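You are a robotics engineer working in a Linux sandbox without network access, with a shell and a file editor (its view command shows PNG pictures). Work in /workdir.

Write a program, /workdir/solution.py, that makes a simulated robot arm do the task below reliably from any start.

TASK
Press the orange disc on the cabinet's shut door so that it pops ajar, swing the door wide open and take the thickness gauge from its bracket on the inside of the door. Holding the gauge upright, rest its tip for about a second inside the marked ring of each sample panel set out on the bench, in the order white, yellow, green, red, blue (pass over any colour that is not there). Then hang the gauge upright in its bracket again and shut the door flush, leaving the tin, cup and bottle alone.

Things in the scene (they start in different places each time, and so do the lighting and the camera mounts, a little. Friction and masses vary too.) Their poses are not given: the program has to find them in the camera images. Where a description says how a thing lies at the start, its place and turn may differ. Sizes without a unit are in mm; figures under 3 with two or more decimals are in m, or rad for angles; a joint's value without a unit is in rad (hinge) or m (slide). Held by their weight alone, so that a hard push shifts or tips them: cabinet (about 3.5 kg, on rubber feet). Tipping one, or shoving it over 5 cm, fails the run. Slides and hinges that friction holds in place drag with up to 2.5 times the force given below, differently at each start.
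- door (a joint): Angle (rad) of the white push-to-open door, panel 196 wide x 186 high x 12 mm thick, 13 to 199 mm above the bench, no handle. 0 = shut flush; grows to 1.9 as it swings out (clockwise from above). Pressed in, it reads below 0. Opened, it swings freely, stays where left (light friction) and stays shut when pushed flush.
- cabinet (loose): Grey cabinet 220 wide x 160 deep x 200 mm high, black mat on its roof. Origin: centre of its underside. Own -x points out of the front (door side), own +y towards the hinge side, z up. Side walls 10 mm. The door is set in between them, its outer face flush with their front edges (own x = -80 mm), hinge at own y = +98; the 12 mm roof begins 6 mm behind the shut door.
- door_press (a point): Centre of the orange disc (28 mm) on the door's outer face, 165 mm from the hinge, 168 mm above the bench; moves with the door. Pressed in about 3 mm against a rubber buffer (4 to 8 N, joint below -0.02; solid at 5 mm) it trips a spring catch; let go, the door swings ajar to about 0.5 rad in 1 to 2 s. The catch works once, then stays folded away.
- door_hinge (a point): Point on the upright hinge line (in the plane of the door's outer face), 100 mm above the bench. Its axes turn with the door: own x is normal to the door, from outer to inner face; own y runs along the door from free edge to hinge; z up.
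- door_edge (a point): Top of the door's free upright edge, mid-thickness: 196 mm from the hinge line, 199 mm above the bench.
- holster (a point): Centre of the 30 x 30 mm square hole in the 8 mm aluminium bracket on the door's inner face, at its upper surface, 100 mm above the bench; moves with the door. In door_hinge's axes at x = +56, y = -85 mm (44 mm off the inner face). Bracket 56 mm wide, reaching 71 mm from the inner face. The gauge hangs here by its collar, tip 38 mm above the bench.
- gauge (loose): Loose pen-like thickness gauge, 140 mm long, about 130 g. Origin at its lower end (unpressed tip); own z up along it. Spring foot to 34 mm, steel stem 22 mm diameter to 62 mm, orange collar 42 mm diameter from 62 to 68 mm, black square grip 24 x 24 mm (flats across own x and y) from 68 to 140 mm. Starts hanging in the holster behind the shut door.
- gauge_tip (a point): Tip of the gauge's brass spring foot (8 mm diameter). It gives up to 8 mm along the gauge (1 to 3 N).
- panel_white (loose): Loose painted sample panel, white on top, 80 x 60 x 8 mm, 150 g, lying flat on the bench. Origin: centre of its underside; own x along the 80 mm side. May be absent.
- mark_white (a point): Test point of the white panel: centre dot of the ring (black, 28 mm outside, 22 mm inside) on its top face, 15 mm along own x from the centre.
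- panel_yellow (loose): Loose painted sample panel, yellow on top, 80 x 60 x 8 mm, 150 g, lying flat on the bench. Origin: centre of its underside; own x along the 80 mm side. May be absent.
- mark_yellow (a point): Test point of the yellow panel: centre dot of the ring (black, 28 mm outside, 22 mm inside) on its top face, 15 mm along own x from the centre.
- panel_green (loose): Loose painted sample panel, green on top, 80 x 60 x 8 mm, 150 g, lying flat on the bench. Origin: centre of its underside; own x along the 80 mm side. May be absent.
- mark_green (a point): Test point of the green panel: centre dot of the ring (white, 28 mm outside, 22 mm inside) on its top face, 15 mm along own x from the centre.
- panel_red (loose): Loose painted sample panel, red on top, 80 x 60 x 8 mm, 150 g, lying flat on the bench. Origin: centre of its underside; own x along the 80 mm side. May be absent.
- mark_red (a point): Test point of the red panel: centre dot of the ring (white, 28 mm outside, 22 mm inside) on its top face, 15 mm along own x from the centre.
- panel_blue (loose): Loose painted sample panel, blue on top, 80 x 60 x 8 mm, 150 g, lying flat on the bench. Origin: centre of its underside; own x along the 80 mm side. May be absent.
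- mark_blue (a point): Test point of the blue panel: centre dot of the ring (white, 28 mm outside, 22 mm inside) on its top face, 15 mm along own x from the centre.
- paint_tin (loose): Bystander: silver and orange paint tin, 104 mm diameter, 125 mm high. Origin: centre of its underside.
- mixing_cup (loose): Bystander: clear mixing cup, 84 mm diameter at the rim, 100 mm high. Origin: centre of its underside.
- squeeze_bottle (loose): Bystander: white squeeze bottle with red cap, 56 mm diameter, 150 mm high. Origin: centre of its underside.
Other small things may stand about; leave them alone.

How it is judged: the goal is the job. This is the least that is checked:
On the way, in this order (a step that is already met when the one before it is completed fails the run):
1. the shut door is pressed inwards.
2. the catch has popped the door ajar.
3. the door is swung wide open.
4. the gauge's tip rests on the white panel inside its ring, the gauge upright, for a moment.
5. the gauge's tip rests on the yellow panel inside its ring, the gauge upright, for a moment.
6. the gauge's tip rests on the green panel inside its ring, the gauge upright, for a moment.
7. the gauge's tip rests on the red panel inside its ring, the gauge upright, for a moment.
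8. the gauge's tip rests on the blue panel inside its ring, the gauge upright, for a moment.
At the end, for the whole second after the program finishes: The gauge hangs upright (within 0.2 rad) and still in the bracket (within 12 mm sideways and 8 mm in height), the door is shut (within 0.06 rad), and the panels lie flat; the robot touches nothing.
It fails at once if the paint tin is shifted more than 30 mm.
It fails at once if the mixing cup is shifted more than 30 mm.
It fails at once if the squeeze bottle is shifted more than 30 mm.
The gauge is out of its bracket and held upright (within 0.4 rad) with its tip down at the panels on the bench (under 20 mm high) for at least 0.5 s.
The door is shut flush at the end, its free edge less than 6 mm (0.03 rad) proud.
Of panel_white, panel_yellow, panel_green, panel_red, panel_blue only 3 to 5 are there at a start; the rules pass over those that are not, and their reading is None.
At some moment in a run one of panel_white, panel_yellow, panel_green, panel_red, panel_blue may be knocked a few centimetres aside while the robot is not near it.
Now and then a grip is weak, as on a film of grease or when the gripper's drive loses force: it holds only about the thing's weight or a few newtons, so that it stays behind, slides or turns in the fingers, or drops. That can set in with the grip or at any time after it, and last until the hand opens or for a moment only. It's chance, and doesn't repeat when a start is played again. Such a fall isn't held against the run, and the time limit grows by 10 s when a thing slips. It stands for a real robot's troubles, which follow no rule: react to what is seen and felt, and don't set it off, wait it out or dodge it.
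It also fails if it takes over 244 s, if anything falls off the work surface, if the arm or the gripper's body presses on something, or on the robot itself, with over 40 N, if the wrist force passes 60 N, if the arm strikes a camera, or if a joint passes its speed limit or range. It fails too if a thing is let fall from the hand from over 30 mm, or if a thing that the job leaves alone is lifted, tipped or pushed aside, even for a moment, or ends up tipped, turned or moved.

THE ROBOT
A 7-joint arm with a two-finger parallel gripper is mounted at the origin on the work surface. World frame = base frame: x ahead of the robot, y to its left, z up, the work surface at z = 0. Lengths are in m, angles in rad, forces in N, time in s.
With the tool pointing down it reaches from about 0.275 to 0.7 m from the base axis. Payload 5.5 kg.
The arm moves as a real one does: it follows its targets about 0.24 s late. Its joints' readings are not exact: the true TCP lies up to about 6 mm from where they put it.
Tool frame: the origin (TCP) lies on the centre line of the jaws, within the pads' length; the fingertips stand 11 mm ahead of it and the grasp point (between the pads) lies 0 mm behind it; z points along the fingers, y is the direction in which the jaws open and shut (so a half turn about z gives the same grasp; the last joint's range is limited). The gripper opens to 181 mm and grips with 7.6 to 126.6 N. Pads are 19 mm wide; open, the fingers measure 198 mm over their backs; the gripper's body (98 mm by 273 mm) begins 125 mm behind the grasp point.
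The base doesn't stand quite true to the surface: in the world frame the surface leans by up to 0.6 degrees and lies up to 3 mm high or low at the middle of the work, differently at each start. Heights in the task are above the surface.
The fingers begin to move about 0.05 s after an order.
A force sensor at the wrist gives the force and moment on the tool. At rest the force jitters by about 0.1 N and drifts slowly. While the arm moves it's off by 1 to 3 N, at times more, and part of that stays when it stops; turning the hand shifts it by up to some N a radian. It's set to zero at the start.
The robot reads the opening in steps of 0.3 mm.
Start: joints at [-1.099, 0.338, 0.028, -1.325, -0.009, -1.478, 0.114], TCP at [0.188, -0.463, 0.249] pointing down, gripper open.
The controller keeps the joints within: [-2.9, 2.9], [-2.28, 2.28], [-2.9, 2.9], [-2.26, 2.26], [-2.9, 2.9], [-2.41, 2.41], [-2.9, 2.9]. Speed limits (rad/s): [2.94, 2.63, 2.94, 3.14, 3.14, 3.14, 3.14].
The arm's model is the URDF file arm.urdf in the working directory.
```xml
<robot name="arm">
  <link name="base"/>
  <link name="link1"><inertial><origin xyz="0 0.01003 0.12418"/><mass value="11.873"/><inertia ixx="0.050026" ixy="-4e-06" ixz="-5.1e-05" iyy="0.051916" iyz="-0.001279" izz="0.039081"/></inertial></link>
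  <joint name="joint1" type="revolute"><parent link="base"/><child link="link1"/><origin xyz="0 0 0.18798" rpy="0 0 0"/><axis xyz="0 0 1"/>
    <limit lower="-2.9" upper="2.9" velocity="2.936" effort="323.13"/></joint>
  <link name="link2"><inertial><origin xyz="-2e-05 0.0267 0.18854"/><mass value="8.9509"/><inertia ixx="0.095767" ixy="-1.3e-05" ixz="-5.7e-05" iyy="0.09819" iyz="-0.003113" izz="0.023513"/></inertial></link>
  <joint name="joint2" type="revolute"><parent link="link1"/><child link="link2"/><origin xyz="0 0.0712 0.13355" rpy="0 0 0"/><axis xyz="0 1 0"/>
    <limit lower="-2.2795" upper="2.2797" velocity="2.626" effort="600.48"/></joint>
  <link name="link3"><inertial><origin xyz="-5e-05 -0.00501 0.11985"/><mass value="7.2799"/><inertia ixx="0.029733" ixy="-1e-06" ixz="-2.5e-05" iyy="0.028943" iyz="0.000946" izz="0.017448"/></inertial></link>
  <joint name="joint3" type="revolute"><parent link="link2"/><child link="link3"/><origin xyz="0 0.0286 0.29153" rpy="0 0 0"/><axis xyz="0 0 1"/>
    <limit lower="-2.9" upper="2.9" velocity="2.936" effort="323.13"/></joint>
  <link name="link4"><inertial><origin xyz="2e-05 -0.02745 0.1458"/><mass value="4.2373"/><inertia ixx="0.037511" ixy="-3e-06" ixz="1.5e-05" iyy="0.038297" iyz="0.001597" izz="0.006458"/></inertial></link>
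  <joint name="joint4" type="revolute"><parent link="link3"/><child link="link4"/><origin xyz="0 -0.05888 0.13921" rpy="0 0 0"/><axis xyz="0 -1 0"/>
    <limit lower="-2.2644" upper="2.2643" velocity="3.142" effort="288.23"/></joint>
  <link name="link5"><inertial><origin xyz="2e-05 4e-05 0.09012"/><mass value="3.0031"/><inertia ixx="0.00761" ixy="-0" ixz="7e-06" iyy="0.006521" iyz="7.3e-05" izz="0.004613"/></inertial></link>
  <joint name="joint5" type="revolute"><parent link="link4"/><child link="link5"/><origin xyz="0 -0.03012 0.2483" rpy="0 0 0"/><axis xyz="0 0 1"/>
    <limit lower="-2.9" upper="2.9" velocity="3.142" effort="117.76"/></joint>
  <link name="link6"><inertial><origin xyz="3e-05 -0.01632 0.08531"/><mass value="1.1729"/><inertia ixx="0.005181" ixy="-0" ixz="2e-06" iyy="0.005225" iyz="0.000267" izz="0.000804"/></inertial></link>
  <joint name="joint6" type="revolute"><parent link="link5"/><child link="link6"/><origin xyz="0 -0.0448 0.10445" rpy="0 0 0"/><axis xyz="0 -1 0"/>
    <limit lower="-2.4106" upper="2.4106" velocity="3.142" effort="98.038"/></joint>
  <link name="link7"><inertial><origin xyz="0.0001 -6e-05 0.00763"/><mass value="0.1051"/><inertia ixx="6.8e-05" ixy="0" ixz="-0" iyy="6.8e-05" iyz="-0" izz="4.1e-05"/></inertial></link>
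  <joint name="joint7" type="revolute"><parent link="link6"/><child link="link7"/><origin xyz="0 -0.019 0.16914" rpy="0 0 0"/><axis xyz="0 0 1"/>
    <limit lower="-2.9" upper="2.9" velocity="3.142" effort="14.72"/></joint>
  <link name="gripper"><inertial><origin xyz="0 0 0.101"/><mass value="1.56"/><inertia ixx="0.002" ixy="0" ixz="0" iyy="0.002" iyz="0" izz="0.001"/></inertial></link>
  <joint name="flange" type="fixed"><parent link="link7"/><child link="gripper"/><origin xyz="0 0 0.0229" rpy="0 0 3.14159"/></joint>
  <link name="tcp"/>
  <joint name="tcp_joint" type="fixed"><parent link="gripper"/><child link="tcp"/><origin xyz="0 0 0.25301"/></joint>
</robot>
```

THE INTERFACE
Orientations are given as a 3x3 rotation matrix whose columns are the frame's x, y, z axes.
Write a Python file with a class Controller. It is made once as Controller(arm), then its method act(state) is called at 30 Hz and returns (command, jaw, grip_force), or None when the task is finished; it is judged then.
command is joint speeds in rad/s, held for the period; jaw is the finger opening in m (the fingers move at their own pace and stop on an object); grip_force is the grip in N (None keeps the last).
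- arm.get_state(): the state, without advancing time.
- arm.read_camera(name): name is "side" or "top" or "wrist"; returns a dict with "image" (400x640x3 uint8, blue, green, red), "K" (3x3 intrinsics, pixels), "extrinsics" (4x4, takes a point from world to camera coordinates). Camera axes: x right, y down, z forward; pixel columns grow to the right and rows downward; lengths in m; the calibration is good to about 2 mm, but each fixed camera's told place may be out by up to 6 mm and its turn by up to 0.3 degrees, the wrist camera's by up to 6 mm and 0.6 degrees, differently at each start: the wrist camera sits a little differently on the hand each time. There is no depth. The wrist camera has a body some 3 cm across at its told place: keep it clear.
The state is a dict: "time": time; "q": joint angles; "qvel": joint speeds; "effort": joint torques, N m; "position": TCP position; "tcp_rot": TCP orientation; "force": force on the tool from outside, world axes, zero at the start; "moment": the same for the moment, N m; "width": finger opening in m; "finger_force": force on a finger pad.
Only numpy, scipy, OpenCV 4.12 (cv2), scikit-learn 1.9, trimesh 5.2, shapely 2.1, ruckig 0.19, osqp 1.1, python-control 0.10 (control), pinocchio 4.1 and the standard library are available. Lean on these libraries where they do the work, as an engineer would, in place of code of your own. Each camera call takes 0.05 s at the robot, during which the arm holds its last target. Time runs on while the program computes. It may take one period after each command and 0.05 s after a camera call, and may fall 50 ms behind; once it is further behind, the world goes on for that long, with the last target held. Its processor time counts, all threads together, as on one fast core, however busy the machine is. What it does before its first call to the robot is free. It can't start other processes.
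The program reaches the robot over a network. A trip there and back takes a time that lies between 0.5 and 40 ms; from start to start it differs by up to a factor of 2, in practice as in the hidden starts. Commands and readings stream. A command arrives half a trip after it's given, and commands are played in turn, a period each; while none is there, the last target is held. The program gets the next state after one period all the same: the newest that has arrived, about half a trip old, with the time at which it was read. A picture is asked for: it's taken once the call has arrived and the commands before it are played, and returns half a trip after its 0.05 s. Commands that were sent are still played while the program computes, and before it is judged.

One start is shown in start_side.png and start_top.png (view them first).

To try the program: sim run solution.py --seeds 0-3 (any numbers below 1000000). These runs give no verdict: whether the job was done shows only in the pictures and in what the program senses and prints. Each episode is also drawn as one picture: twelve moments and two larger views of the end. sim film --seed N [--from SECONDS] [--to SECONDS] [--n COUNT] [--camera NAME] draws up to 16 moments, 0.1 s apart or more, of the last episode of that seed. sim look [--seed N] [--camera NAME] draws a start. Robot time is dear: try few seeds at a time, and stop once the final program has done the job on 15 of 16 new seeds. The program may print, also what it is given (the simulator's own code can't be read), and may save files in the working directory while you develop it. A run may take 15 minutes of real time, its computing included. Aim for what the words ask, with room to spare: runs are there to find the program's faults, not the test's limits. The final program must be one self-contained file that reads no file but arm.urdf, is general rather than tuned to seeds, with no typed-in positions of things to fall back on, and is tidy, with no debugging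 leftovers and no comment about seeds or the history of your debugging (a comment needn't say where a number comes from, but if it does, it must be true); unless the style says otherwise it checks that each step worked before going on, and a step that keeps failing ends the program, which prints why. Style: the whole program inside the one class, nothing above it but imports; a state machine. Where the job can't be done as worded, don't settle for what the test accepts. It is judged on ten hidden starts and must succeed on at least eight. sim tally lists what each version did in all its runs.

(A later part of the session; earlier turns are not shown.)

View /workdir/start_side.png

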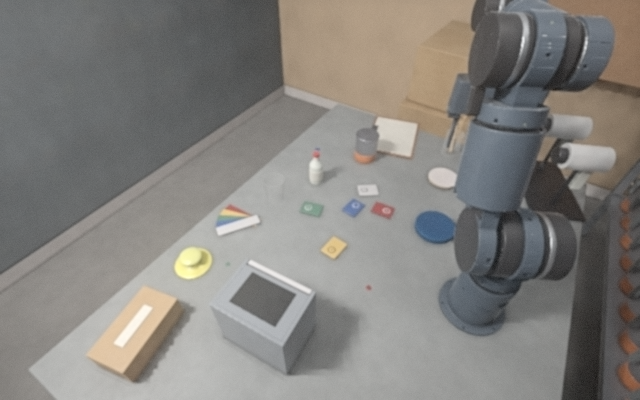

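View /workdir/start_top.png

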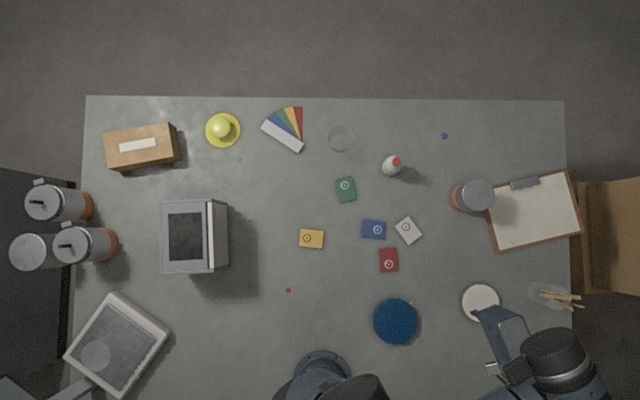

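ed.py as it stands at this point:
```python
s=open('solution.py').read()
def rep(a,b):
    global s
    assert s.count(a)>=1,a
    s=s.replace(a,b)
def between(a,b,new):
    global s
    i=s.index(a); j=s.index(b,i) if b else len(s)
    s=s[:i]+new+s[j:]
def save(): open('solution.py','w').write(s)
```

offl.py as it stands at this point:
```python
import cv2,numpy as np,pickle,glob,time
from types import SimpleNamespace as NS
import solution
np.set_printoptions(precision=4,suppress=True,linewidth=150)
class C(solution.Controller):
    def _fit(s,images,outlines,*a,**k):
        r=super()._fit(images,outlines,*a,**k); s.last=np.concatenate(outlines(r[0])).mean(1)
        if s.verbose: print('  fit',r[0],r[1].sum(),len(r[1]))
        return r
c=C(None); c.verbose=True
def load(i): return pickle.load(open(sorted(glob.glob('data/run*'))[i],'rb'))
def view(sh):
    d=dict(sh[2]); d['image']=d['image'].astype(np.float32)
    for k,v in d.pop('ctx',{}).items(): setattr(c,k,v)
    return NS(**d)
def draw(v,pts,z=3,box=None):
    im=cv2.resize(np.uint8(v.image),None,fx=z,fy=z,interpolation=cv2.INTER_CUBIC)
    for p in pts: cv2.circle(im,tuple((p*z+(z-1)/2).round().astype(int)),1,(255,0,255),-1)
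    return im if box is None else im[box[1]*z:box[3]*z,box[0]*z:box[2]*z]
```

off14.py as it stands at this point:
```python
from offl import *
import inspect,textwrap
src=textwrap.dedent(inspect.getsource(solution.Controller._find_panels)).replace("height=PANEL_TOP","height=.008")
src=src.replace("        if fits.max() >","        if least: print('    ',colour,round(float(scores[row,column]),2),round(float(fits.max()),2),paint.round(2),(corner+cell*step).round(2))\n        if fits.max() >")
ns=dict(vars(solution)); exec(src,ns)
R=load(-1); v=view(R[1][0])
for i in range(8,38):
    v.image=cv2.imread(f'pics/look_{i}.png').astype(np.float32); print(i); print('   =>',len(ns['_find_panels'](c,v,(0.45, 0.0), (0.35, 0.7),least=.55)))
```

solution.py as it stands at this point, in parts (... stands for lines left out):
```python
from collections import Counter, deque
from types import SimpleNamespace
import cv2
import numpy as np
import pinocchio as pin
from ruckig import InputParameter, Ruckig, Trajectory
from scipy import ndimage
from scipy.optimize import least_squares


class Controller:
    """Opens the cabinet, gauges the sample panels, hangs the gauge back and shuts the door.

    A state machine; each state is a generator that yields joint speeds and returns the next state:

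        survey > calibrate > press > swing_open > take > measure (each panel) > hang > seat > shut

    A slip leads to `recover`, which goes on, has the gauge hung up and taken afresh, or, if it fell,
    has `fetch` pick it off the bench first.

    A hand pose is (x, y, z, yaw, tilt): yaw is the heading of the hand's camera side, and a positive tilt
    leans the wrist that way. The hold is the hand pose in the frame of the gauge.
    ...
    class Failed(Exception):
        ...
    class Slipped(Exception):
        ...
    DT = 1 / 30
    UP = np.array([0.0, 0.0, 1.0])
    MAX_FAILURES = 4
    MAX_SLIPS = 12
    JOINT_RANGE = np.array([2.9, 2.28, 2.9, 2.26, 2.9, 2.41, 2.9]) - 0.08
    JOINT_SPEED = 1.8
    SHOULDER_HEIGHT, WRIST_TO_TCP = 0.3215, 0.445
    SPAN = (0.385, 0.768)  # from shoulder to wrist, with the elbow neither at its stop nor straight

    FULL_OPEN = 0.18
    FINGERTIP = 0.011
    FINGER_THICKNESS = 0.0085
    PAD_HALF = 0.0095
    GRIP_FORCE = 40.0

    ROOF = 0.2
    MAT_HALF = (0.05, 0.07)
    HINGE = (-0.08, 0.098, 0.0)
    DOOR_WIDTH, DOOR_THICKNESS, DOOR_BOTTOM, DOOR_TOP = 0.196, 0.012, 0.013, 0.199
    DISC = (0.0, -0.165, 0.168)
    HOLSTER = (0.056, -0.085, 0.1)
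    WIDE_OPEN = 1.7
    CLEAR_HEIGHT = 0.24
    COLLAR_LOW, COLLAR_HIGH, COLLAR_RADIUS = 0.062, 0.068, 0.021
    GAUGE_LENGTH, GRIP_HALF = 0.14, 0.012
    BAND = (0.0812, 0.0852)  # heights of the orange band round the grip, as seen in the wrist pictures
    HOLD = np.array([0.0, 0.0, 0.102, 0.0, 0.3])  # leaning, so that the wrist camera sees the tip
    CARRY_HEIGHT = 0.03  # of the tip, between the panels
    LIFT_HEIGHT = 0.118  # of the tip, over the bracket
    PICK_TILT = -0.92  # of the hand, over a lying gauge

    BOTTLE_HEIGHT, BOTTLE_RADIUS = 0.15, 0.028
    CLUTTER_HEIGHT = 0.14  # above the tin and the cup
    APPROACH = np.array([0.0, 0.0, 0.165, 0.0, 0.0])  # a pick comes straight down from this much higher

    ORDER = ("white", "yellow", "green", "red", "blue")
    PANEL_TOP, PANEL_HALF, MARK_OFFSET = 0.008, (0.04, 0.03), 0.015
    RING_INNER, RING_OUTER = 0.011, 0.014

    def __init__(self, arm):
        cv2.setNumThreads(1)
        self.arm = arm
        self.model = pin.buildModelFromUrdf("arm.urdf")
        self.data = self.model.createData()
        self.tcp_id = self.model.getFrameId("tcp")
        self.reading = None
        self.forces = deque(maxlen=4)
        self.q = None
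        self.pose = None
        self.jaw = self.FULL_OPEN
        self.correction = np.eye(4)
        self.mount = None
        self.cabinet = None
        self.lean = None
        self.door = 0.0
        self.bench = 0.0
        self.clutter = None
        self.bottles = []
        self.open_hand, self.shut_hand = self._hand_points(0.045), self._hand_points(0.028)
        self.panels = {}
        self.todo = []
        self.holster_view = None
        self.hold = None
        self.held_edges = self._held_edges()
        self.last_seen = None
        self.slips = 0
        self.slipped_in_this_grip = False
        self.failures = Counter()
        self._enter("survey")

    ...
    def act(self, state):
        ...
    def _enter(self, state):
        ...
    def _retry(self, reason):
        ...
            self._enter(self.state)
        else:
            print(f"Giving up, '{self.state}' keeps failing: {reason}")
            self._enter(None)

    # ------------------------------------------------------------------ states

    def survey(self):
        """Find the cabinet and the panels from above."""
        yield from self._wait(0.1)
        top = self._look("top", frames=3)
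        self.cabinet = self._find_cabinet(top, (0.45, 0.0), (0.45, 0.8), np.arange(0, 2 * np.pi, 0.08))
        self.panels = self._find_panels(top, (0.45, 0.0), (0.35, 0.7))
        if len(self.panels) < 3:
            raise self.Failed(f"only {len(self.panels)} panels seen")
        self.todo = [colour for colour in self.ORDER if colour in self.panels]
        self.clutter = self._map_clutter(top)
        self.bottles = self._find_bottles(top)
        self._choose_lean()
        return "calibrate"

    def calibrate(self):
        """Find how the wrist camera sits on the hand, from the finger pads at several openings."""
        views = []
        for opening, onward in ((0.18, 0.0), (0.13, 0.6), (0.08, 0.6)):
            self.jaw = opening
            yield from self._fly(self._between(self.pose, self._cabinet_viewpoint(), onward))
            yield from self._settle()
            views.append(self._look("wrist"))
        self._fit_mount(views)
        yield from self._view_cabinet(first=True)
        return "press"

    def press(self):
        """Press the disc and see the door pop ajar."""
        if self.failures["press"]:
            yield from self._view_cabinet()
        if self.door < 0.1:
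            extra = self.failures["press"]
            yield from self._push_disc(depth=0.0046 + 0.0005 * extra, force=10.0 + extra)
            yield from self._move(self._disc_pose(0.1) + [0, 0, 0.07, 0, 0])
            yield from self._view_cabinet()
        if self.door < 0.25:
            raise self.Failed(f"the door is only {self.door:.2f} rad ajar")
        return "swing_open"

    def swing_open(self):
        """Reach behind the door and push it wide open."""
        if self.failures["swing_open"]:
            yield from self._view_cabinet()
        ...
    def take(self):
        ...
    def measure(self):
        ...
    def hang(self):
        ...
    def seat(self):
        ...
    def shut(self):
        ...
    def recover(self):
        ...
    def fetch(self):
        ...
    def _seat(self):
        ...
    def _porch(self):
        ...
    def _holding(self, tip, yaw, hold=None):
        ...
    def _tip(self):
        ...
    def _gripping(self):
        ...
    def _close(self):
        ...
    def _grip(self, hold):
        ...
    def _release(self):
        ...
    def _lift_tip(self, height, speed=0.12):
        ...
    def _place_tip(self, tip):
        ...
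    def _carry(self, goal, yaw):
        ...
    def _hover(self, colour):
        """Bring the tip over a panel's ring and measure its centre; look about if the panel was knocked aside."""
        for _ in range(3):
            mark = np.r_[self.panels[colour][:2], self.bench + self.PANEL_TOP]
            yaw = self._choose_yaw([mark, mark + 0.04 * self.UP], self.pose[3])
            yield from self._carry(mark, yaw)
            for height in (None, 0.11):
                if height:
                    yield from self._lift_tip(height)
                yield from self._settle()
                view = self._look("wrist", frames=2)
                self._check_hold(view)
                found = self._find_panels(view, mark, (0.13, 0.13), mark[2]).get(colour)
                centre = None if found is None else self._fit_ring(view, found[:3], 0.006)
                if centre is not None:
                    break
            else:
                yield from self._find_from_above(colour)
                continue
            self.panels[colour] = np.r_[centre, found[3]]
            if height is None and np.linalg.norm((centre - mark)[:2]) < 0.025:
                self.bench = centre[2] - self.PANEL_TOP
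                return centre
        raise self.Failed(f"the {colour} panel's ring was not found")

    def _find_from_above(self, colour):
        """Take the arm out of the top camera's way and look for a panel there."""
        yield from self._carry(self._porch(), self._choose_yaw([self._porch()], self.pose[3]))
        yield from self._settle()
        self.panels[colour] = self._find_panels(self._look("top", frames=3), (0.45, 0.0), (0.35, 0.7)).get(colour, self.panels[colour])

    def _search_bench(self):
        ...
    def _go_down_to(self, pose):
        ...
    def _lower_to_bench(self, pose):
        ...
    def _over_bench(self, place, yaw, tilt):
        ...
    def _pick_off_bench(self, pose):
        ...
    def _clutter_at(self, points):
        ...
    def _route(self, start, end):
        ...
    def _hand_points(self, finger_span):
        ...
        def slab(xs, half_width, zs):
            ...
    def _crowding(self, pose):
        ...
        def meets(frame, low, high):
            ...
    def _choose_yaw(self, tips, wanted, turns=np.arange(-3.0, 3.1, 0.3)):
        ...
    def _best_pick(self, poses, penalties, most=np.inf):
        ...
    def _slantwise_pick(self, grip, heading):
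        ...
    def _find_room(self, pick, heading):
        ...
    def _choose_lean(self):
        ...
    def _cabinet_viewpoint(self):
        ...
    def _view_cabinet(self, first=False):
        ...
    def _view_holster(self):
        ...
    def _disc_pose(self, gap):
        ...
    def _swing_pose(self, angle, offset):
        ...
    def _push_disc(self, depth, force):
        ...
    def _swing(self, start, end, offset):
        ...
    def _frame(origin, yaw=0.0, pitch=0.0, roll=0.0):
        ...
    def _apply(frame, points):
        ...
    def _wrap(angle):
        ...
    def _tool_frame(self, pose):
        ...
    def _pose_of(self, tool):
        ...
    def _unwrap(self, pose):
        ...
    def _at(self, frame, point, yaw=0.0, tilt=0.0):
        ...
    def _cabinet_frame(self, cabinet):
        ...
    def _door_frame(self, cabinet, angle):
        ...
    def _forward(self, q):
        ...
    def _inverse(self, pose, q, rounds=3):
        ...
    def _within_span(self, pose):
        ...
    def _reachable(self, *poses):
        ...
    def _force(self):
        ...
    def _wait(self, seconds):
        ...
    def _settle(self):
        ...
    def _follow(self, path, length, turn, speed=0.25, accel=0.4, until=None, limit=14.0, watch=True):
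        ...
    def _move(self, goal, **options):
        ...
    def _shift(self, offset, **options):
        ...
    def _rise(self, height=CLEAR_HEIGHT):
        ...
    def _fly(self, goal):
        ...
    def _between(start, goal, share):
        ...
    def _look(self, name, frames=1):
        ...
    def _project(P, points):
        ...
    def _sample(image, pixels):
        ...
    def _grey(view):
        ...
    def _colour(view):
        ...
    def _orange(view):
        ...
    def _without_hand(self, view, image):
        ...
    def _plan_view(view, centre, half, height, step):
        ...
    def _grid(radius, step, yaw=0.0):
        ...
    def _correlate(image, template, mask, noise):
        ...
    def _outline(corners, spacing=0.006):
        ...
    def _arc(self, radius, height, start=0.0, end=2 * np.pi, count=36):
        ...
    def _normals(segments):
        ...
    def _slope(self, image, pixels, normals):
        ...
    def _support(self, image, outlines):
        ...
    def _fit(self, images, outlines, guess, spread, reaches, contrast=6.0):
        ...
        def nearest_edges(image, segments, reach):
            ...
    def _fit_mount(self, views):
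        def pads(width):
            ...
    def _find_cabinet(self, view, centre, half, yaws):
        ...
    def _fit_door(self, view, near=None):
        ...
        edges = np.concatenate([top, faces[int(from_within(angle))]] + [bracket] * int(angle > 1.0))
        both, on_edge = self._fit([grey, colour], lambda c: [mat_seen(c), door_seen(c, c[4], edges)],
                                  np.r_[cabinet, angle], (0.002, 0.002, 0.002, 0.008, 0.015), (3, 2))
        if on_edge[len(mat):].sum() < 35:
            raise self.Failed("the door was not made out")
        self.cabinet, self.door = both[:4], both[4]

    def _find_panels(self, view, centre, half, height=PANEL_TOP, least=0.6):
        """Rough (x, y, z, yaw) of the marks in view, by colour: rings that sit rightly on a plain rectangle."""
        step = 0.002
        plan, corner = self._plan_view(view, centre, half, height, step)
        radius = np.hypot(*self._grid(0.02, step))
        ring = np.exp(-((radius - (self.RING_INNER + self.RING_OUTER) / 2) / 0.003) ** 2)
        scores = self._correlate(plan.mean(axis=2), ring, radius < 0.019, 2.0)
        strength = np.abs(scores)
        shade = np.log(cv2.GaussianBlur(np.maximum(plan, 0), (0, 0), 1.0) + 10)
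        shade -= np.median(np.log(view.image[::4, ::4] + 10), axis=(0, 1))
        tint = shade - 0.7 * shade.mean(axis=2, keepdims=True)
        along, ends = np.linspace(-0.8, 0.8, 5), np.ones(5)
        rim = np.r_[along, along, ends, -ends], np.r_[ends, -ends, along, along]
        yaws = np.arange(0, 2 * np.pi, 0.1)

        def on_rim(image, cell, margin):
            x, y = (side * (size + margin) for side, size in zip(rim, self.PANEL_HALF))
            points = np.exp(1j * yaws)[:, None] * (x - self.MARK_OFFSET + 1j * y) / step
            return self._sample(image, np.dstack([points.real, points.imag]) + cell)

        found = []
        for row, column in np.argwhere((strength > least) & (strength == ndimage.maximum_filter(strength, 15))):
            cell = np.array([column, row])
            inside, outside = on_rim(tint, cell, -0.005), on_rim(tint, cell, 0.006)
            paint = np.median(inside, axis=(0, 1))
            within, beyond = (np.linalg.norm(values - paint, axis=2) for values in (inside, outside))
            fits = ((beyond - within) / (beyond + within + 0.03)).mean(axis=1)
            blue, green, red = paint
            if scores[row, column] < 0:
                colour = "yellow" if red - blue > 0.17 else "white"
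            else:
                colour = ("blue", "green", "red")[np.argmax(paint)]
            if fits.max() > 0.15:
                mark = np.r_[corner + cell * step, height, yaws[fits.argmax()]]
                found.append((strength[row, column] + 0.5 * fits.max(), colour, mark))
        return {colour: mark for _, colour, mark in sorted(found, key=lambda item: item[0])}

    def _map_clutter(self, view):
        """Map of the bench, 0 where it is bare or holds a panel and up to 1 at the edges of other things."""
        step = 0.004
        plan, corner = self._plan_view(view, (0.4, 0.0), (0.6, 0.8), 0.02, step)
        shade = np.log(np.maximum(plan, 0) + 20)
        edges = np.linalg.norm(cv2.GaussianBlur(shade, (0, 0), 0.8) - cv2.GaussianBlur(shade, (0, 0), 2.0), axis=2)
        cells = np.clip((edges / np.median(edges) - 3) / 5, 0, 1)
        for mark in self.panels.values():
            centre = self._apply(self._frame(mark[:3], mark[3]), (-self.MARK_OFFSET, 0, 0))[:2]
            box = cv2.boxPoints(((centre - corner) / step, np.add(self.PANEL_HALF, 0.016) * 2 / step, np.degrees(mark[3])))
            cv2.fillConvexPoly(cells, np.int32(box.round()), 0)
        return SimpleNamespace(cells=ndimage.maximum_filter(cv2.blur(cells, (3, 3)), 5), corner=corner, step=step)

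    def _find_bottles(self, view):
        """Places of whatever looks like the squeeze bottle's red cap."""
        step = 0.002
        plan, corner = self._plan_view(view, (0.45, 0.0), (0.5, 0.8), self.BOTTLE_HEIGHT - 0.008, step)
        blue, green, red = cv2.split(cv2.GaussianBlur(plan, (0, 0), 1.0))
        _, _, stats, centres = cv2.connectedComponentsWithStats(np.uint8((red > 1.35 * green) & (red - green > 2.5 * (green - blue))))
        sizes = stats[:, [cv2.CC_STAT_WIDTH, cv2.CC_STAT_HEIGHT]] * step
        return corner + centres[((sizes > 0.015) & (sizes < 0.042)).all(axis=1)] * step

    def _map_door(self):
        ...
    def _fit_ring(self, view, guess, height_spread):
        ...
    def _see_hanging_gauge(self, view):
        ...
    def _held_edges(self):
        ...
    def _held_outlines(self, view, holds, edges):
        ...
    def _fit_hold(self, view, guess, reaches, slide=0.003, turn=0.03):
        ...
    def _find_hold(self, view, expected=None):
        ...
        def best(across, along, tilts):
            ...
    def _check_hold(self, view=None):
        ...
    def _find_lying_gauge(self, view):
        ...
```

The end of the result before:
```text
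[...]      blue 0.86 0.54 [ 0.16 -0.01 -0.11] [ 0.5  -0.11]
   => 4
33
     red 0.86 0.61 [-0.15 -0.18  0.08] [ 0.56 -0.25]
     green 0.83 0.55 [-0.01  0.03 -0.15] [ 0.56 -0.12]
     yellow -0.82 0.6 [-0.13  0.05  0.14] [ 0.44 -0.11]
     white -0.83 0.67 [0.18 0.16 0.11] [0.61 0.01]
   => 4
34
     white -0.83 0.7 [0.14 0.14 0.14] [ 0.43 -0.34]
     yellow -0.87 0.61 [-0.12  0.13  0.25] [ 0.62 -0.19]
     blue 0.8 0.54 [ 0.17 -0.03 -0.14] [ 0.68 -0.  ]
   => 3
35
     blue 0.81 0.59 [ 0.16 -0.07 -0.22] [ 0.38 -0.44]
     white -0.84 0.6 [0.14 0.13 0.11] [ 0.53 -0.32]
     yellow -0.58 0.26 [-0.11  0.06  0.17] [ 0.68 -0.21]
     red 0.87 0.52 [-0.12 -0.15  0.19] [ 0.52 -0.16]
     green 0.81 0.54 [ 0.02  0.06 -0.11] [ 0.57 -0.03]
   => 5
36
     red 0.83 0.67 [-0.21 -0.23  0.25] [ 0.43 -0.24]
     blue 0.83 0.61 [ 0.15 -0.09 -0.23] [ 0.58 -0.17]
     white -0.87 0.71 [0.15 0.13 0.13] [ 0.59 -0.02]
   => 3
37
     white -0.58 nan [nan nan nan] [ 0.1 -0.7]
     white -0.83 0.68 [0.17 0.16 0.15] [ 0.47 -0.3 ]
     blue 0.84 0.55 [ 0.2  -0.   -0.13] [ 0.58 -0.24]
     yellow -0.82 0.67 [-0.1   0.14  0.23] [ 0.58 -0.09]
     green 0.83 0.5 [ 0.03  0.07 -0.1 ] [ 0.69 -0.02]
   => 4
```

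```bash
cd /workdir; python -c "
import cv2,numpy as np
r=lambda i:cv2.resize(cv2.imread(f'pics/look_{i}.png')[150:290,290:490],None,fx=3,fy=3,interpolation=cv2.INTER_CUBIC)
cv2.imwrite('m0.png',np.vstack([np.hstack([r(8),r(21)]),np.hstack([r(26),r(35)])]))"
```

View /workdir/m0.png

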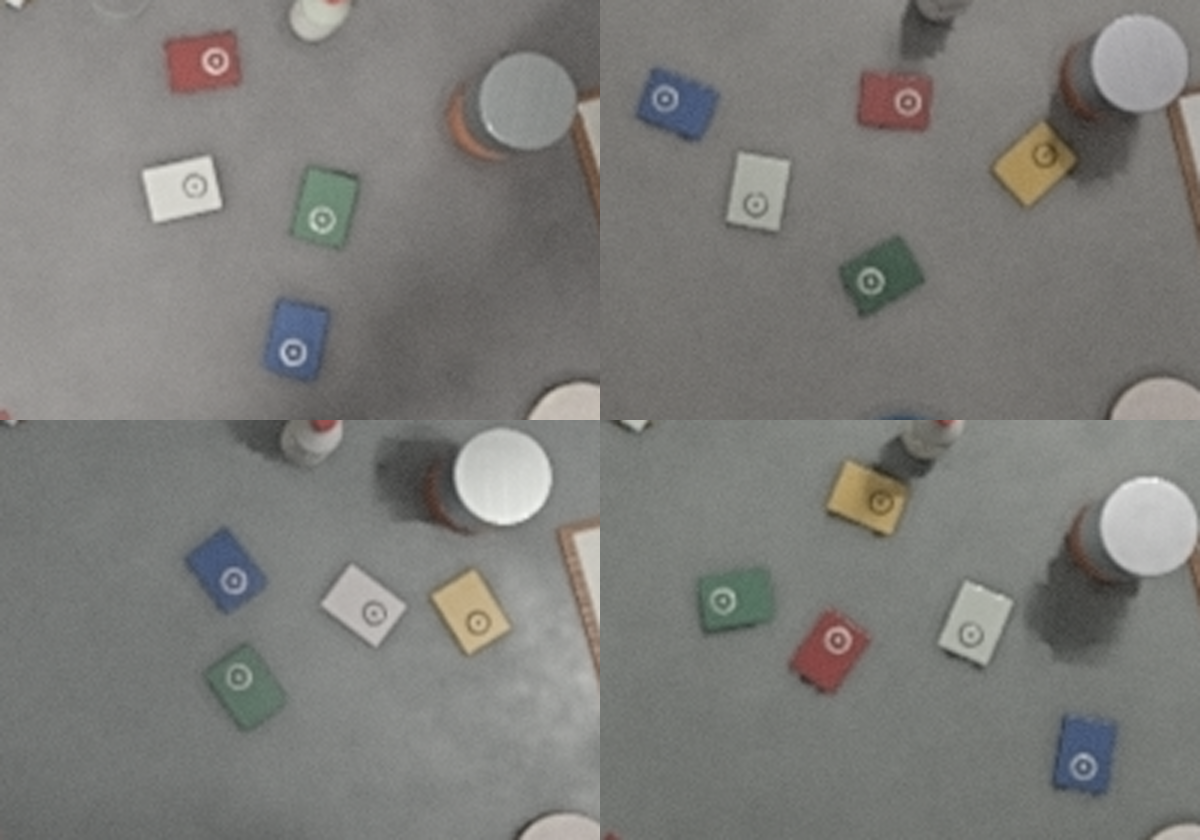

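```bash
cd /workdir; python - <<'E'
from ed import *
between("    def _find_panels","    def _map_clutter",'''    def _sight_panels(self, view, centre=FIELD[0], half=FIELD[1]):
        """Rings that sit rightly on a plain rectangle, as (score, colour, rough (x, y, z, yaw) of the mark)."""
        step, height = 0.002, self.bench + self.PANEL_TOP
        plan, corner = self._plan_view(view, centre, half, height, step)
        shade = np.log(np.maximum(plan, 0) + 10)
        fine = lambda image: image - cv2.GaussianBlur(image, (0, 0), 2.0)
        radius = np.hypot(*self._grid(0.03, step))
        ring = np.exp(-((radius - (self.RING_INNER + self.RING_OUTER) / 2) / 0.003) ** 2)
        scores = self._correlate(fine(shade.mean(axis=2)), fine(ring), radius < 0.019, 0.015)
        strength = np.abs(scores)
        shade = cv2.GaussianBlur(shade, (0, 0), 1.0)
        tint = shade - 0.7 * shade.mean(axis=2, keepdims=True)
        along, ends = np.linspace(-0.8, 0.8, 5), np.ones(5)
        rim = np.r_[along, along, ends, -ends], np.r_[ends, -ends, along, along]
        yaws = np.arange(0, 2 * np.pi, 0.1)

        def on_rim(cell, margin):
            x, y = (side * (size + margin) for side, size in zip(rim, self.PANEL_HALF))
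            points = np.exp(1j * yaws)[:, None] * (x - self.MARK_OFFSET + 1j * y) / step
            return self._sample(tint, np.clip(np.dstack([points.real, points.imag]) + cell, 0, np.subtract(tint.shape[1::-1], 2)))

        sightings = []
        for row, column in np.argwhere((strength > 0.55) & (strength == ndimage.maximum_filter(strength, 15))):
            cell = np.array([column, row])
            inside, outside = on_rim(cell, -0.005), on_rim(cell, 0.006)
            paint = np.median(inside, axis=(0, 1))
            within, beyond = (np.linalg.norm(values - paint, axis=2) for values in (inside, outside))
            fits = ((beyond - within) / (beyond + within + 0.03)).mean(axis=1)
            hue = paint - np.median(on_rim(cell, 0.02)[fits.argmax()], axis=0)
            likeness = {colour: hue @ axis / np.linalg.norm(axis) for colour, axis in self.HUES.items()}
            if scores[row, column] < 0:
                colour = "yellow" if likeness["yellow"] > 0.075 else "white"
            else:
                colour = max(("green", "red", "blue"), key=likeness.get)
            score = strength[row, column] + 0.5 * fits.max()
            if score > 0.8 and fits.max() > 0.12 and (colour == "white" or likeness[colour] > 0.03):
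                sightings.append((score, colour, np.r_[corner + cell * step, height, yaws[fits.argmax()]]))
        return sightings

    @staticmethod
    def _best_sightings(sightings):
        """The marks by colour: one to each colour and one to each place."""
        panels = {}
        for _, colour, mark in sorted(sightings, key=lambda sighting: -sighting[0]):
            if colour not in panels and all(np.linalg.norm((mark - other)[:2]) > 0.035 for other in panels.values()):
                panels[colour] = mark
        return panels

''')
rep('''    PANEL_TOP, PANEL_HALF''','''    HUES = {"yellow": (-4, 1, 3), "green": (0, 1, -1), "red": (-1, -1, 2), "blue": (1, 0, -1)}  # blue, green, red
    PANEL_TOP, PANEL_HALF''')
rep('''    ROOF = 0.2
''','''    FIELD = ((0.45, 0.0), (0.45, 0.8))  # middle and half size of the area within the arm's reach

    ROOF = 0.2
''')
between("    def survey(self):","    def press(self):",'''    def survey(self):
        """Find the cabinet, the panels and the bottle from above."""
        yield from self._wait(0.1)
        self.overview = self._look("top", frames=3)
        self.cabinet = self._find_cabinet(self.overview, *self.FIELD, np.arange(0, 2 * np.pi, 0.08))
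        self.sightings = self._sight_panels(self.overview)
        self.bottles = self._find_bottles(self.overview)
        if not self.sightings:
            raise self.Failed("no panel seen")
        return "calibrate"

    def calibrate(self):
        """Find how the wrist camera sits on the hand, from the finger pads at several openings."""
        x, y = np.mean([mark[:2] for mark in self._best_sightings(self.sightings).values()], axis=0)
        over_panels = np.array([x, y, 0.27, np.arctan2(y, x), 0.0])
        views = []
        for opening, pose in ((0.08, self.pose), (0.13, over_panels), (self.FULL_OPEN, over_panels)):
            self.jaw = opening
            yield from self._fly(pose)
            yield from self._settle()
            views.append(self._look("wrist"))
        self._fit_mount(views)
        return "list_panels"

    def list_panels(self):
        """Settle which panels there are, with a closer look, and go to the cabinet."""
        self.sightings += self._sight_panels(self._look("wrist", frames=2))
        self.panels = self._best_sightings(self.sightings)
        self.todo = [colour for colour in self.ORDER if colour in self.panels]
        if len(self.todo) < 3:
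            raise self.Failed(f"only {len(self.todo)} panels seen")
        print("Panels:", ", ".join(self.todo))
        self.clutter = self._map_clutter(self.overview)
        self._choose_lean()
        yield from self._view_cabinet(first=True)
        return "press"

''')
rep("survey > calibrate > press > swing_open > take > measure (each panel) > hang > seat > shut","survey > calibrate > list_panels > press > swing_open > take > measure (each panel) > hang > seat > shut")
rep("        self.panels = {}\n        self.todo","        self.overview = None\n        self.sightings = []\n        self.panels = {}\n        self.todo")
rep('''                found = self._find_panels(view, mark, (0.13, 0.13), mark[2]).get(colour)
''','''                found = self._recognise(colour, self._sight_panels(view, mark, (0.15, 0.15)))
''')
rep('''        self.panels[colour] = self._find_panels(self._look("top", frames=3), (0.45, 0.0), (0.35, 0.7)).get(colour, self.panels[colour])
''','''        found = self._recognise(colour, self._sight_panels(self._look("top", frames=3)))
        if found is not None:
            self.panels[colour] = found

    def _recognise(self, colour, sightings):
        """A panel's mark: the ring where it was (glare can change its hue), or else the best one of its colour."""
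        for _, _, mark in sightings:
            if np.linalg.norm((mark - self.panels[colour])[:2]) < 0.02:
                return mark
        return self._best_sightings(sightings).get(colour)
''')
rep("(0.45, 0.0), (0.5, 0.8), self.BOTTLE","*self.FIELD, self.BOTTLE")
save()
E
cat > off14.py <<'E'
from offl import *
import inspect,textwrap
src=textwrap.dedent(inspect.getsource(solution.Controller._sight_panels)).replace("FIELD[","c.FIELD[")
src=src.replace("        if score > 0.8 and","        L.append((colour,round(float(scores[row,column]),2),round(float(fits.max()),2),[round(float(likeness[k]),2) for k in ((colour,)+tuple(x for x in ('green','red','blue') if x!=colour) if scores[row,column]>0 else ('yellow',))],(corner+cell*step).round(2).tolist()))\n        if score > 0.8 and")
L=[]; ns=dict(vars(solution),c=c,L=L); exec(src,ns)
R=load(-1); v=view(R[1][0])
def show(tag,S):
    P=c._best_sightings(S); odd=[l for l in L if abs(l[1])<.75 or l[2]<.35 or (l[0]=='white' and l[3][0]>.035) or (l[0]=='yellow' and l[3][0]<.13) or (l[1]>0 and l[3][0]-max(l[3][1:])<.04)]
    print(tag,len(S),''.join(k[0] for k in c.ORDER if k in P),odd); L.clear()
for i in range(8,38):
    v.image=cv2.imread(f'pics/look_{i}.png').astype(np.float32); show(i,ns['_sight_panels'](c,v))
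for r in range(1,6):
    for i,s in enumerate(load(r)[1]):
        if s[0] in('measure','fetch') and i%4==0: v=view(s); show((r,i),ns['_sight_panels'](c,v,c.pose,(.2,.2)))
E
python off14.py
```

```text
8 4 wgrb []
9 4 wygb [('red', 0.58, 0.08, [0.0, -0.0, -0.0], [0.31, 0.12])]
10 4 wgrb [('white', -0.6, 0.07, [0.01], [0.76, -0.3]), ('red', 0.58, 0.14, [0.0, -0.0, -0.0], [0.33, 0.09]), ('blue', 0.56, 0.21, [0.0, 0.0, -0.0], [0.77, 0.26])]
11 5 wygrb []
12 3 ygb [('red', 0.57, 0.07, [0.0, -0.0, -0.0], [0.31, 0.11])]
13 5 wygrb [('red', 0.61, 0.14, [0.0, -0.0, -0.0], [0.3, 0.12])]
14 3 ygb [('red', 0.55, 0.07, [0.0, -0.0, -0.0], [0.3, 0.09])]
15 4 wgrb [('white', -0.85, 0.51, [0.04], [0.44, -0.44]), ('green', 0.84, 0.34, [0.09, -0.07, 0.03], [0.45, -0.31]), ('white', -0.6, 0.08, [0.01], [0.84, -0.3]), ('red', 0.56, 0.05, [0.0, -0.0, -0.0], [0.31, 0.13]), ('blue', 0.55, 0.24, [0.02, -0.0, -0.01], [0.76, 0.3])]
16 4 wygr [('red', 0.63, 0.06, [0.0, -0.0, -0.0], [0.3, 0.1])]
17 4 ygrb [('red', 0.6, 0.05, [0.0, -0.0, -0.0], [0.34, 0.12])]
18 3 wgb [('green', 0.86, 0.54, [0.09, -0.08, 0.05], [0.42, -0.35]), ('red', 0.6, 0.09, [0.0, -0.0, -0.0], [0.3, 0.09])]
19 5 wygrb [('white', -0.6, -0.02, [0.01], [0.29, -0.8]), ('white', -0.57, 0.15, [-0.03], [0.0, 0.06])]
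20 4 wygb [('red', 0.58, 0.06, [0.0, -0.0, -0.0], [0.31, 0.1])]
21 5 wygrb [('yellow', -0.85, 0.31, [0.25], [0.6, -0.4]), ('white', -0.65, 0.04, [0.01], [0.81, -0.31]), ('red', 0.59, 0.06, [0.0, -0.0, -0.0], [0.33, 0.12]), ('blue', 0.56, 0.18, [0.0, -0.0, -0.0], [0.78, 0.3])]
22 3 wyr [('white', -0.74, 0.09, [-0.0], [0.85, -0.44])]
23 4 wygb [('white', -0.56, -0.02, [0.0], [0.82, -0.27])]
24 5 wygrb [('red', 0.59, 0.04, [0.0, -0.0, -0.0], [0.32, 0.09]), ('red', 0.59, 0.1, [0.06, -0.03, -0.06], [0.54, 0.8])]
25 4 wygr []
26 4 wygb [('white', -0.57, -0.03, [0.01], [0.78, -0.26])]
27 3 wrb []
28 4 wgrb [('white', -0.6, 0.04, [0.01], [0.79, -0.26]), ('red', 0.6, 0.07, [0.0, -0.0, -0.0], [0.29, 0.12])]
29 3 wgb [('white', -0.59, -0.01, [0.01], [0.83, -0.23])]
30 4 wyrb []
31 5 wygrb [('blue', 0.55, 0.16, [0.0, -0.0, -0.0], [0.75, 0.27])]
32 4 wgrb [('white', -0.73, 0.1, [-0.0], [0.87, -0.41]), ('white', -0.56, 0.06, [0.01], [0.84, -0.23])]
33 4 wygr [('red', 0.58, 0.15, [0.0, -0.0, -0.0], [0.32, 0.1])]
34 3 wyb [('white', -0.56, 0.01, [0.01], [0.81, -0.25])]
35 5 wygrb [('white', -0.55, 0.0, [0.01], [0.79, -0.29]), ('yellow', -0.83, 0.25, [0.23], [0.68, -0.21]), ('red', 0.55, 0.07, [0.0, -0.0, 0.0], [0.29, 0.09])]
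36 3 wrb [('red', 0.59, 0.04, [0.0, -0.0, -0.0], [0.3, 0.08])]
37 4 wygb [('red', 0.55, 0.06, [0.0, -0.0, -0.0], [0.28, 0.1]), ('white', -0.66, 0.08, [0.0], [0.0, 0.8])]
(2, 16) 0  []
(2, 20) 2 yg [('yellow', -0.63, 0.37, [0.3], [0.49, -0.14]), ('green', 0.74, 0.53, [0.12, -0.1, 0.05], [0.6, -0.02])]
(2, 24) 0  [('green', 0.68, 0.17, [0.05, -0.04, 0.01], [0.6, -0.01])]
(2, 28) 2 yg [('yellow', -0.67, 0.74, [0.36], [0.49, -0.14]), ('green', 0.8, 0.32, [0.07, -0.06, 0.02], [0.6, -0.01])]
(2, 32) 2 yg [('yellow', -0.64, 0.58, [0.36], [0.49, -0.14]), ('green', 0.75, 0.31, [0.08, -0.06, 0.03], [0.6, -0.01])]
(2, 36) 1 y [('yellow', -0.66, 0.63, [0.37], [0.49, -0.14]), ('green', 0.65, 0.19, [0.06, -0.05, 0.02], [0.6, -0.01])]
(2, 40) 1 b [('yellow', -0.6, 0.4, [0.16], [0.49, -0.14])]
(2, 44) 0  [('blue', 0.67, 0.01, [0.12, 0.04, -0.09], [0.68, -0.25])]
(3, 16) 1 r [('red', 0.73, 0.3, [0.3, -0.26, -0.27], [0.58, 0.05])]
(3, 20) 4 wgrb [('white', -0.75, 0.62, [0.04], [0.55, -0.29])]
(3, 24) 1 w [('white', -0.73, 0.19, [0.03], [0.54, -0.29]), ('green', 0.64, 0.28, [0.03, -0.02, 0.0], [0.43, -0.21])]
(3, 28) 0  [('white', -0.7, 0.16, [0.03], [0.54, -0.29]), ('green', 0.65, 0.27, [0.03, -0.02, 0.0], [0.43, -0.21])]
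(3, 32) 1 y [('yellow', -0.64, 0.51, [0.3], [0.4, -0.39])]
(3, 36) 1 y [('yellow', -0.7, 0.47, [0.29], [0.4, -0.38])]
(3, 40) 3 wyg [('white', -0.65, 0.62, [0.04], [0.54, -0.29]), ('green', 0.71, 0.44, [0.08, -0.06, 0.02], [0.43, -0.21])]
(3, 44) 3 wyg [('yellow', -0.73, 0.66, [0.32], [0.4, -0.39]), ('white', -0.69, 0.67, [0.04], [0.55, -0.29]), ('green', 0.72, 0.32, [0.07, -0.05, 0.02], [0.44, -0.21])]
(3, 48) 2 rb [('red', 0.59, 0.67, [0.47, -0.4, -0.41], [0.58, 0.05])]
(3, 52) 1 r [('red', 0.67, 0.28, [0.33, -0.28, -0.29], [0.58, 0.05])]
(3, 56) 1 r []
(3, 60) 1 r [('blue', 0.7, 0.14, [0.14, 0.08, -0.13], [0.56, -0.06])]
(4, 16) 3 wgb [('white', -0.71, 0.61, [-0.0], [0.52, -0.14])]
(4, 20) 4 wygb [('yellow', -0.69, 0.72, [0.33], [0.48, -0.3]), ('white', -0.71, 0.57, [0.03], [0.52, -0.14]), ('blue', 0.73, 0.15, [0.03, 0.01, -0.02], [0.42, -0.09])]
(4, 24) 3 wyg [('yellow', -0.71, 0.71, [0.33], [0.48, -0.3]), ('white', -0.72, 0.52, [0.02], [0.52, -0.14])]
(4, 28) 3 wyg [('yellow', -0.71, 0.72, [0.34], [0.48, -0.3]), ('white', -0.66, 0.43, [0.03], [0.52, -0.14])]
(4, 32) 5 wygrb [('yellow', -0.72, 0.65, [0.31], [0.48, -0.3]), ('white', -0.74, 0.66, [0.03], [0.52, -0.14])]
(5, 16) 3 wgb [('white', -0.71, 0.61, [-0.0], [0.52, -0.14])]
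(5, 20) 4 wygb [('yellow', -0.68, 0.73, [0.33], [0.48, -0.3]), ('white', -0.71, 0.57, [0.03], [0.52, -0.14]), ('blue', 0.74, 0.16, [0.03, 0.01, -0.02], [0.42, -0.09])]
(5, 24) 3 wyg [('yellow', -0.71, 0.71, [0.34], [0.48, -0.3]), ('white', -0.71, 0.52, [0.02], [0.52, -0.14])]
(5, 28) 3 wyg [('yellow', -0.71, 0.72, [0.34], [0.48, -0.3]), ('white', -0.66, 0.43, [0.03], [0.52, -0.14])]
(5, 32) 4 wygb [('yellow', -0.69, 0.72, [0.33], [0.48, -0.3]), ('red', 0.58, 0.33, [0.31, -0.27, -0.27], [0.66, -0.15]), ('white', -0.74, 0.69, [0.03], [0.52, -0.14])]
```

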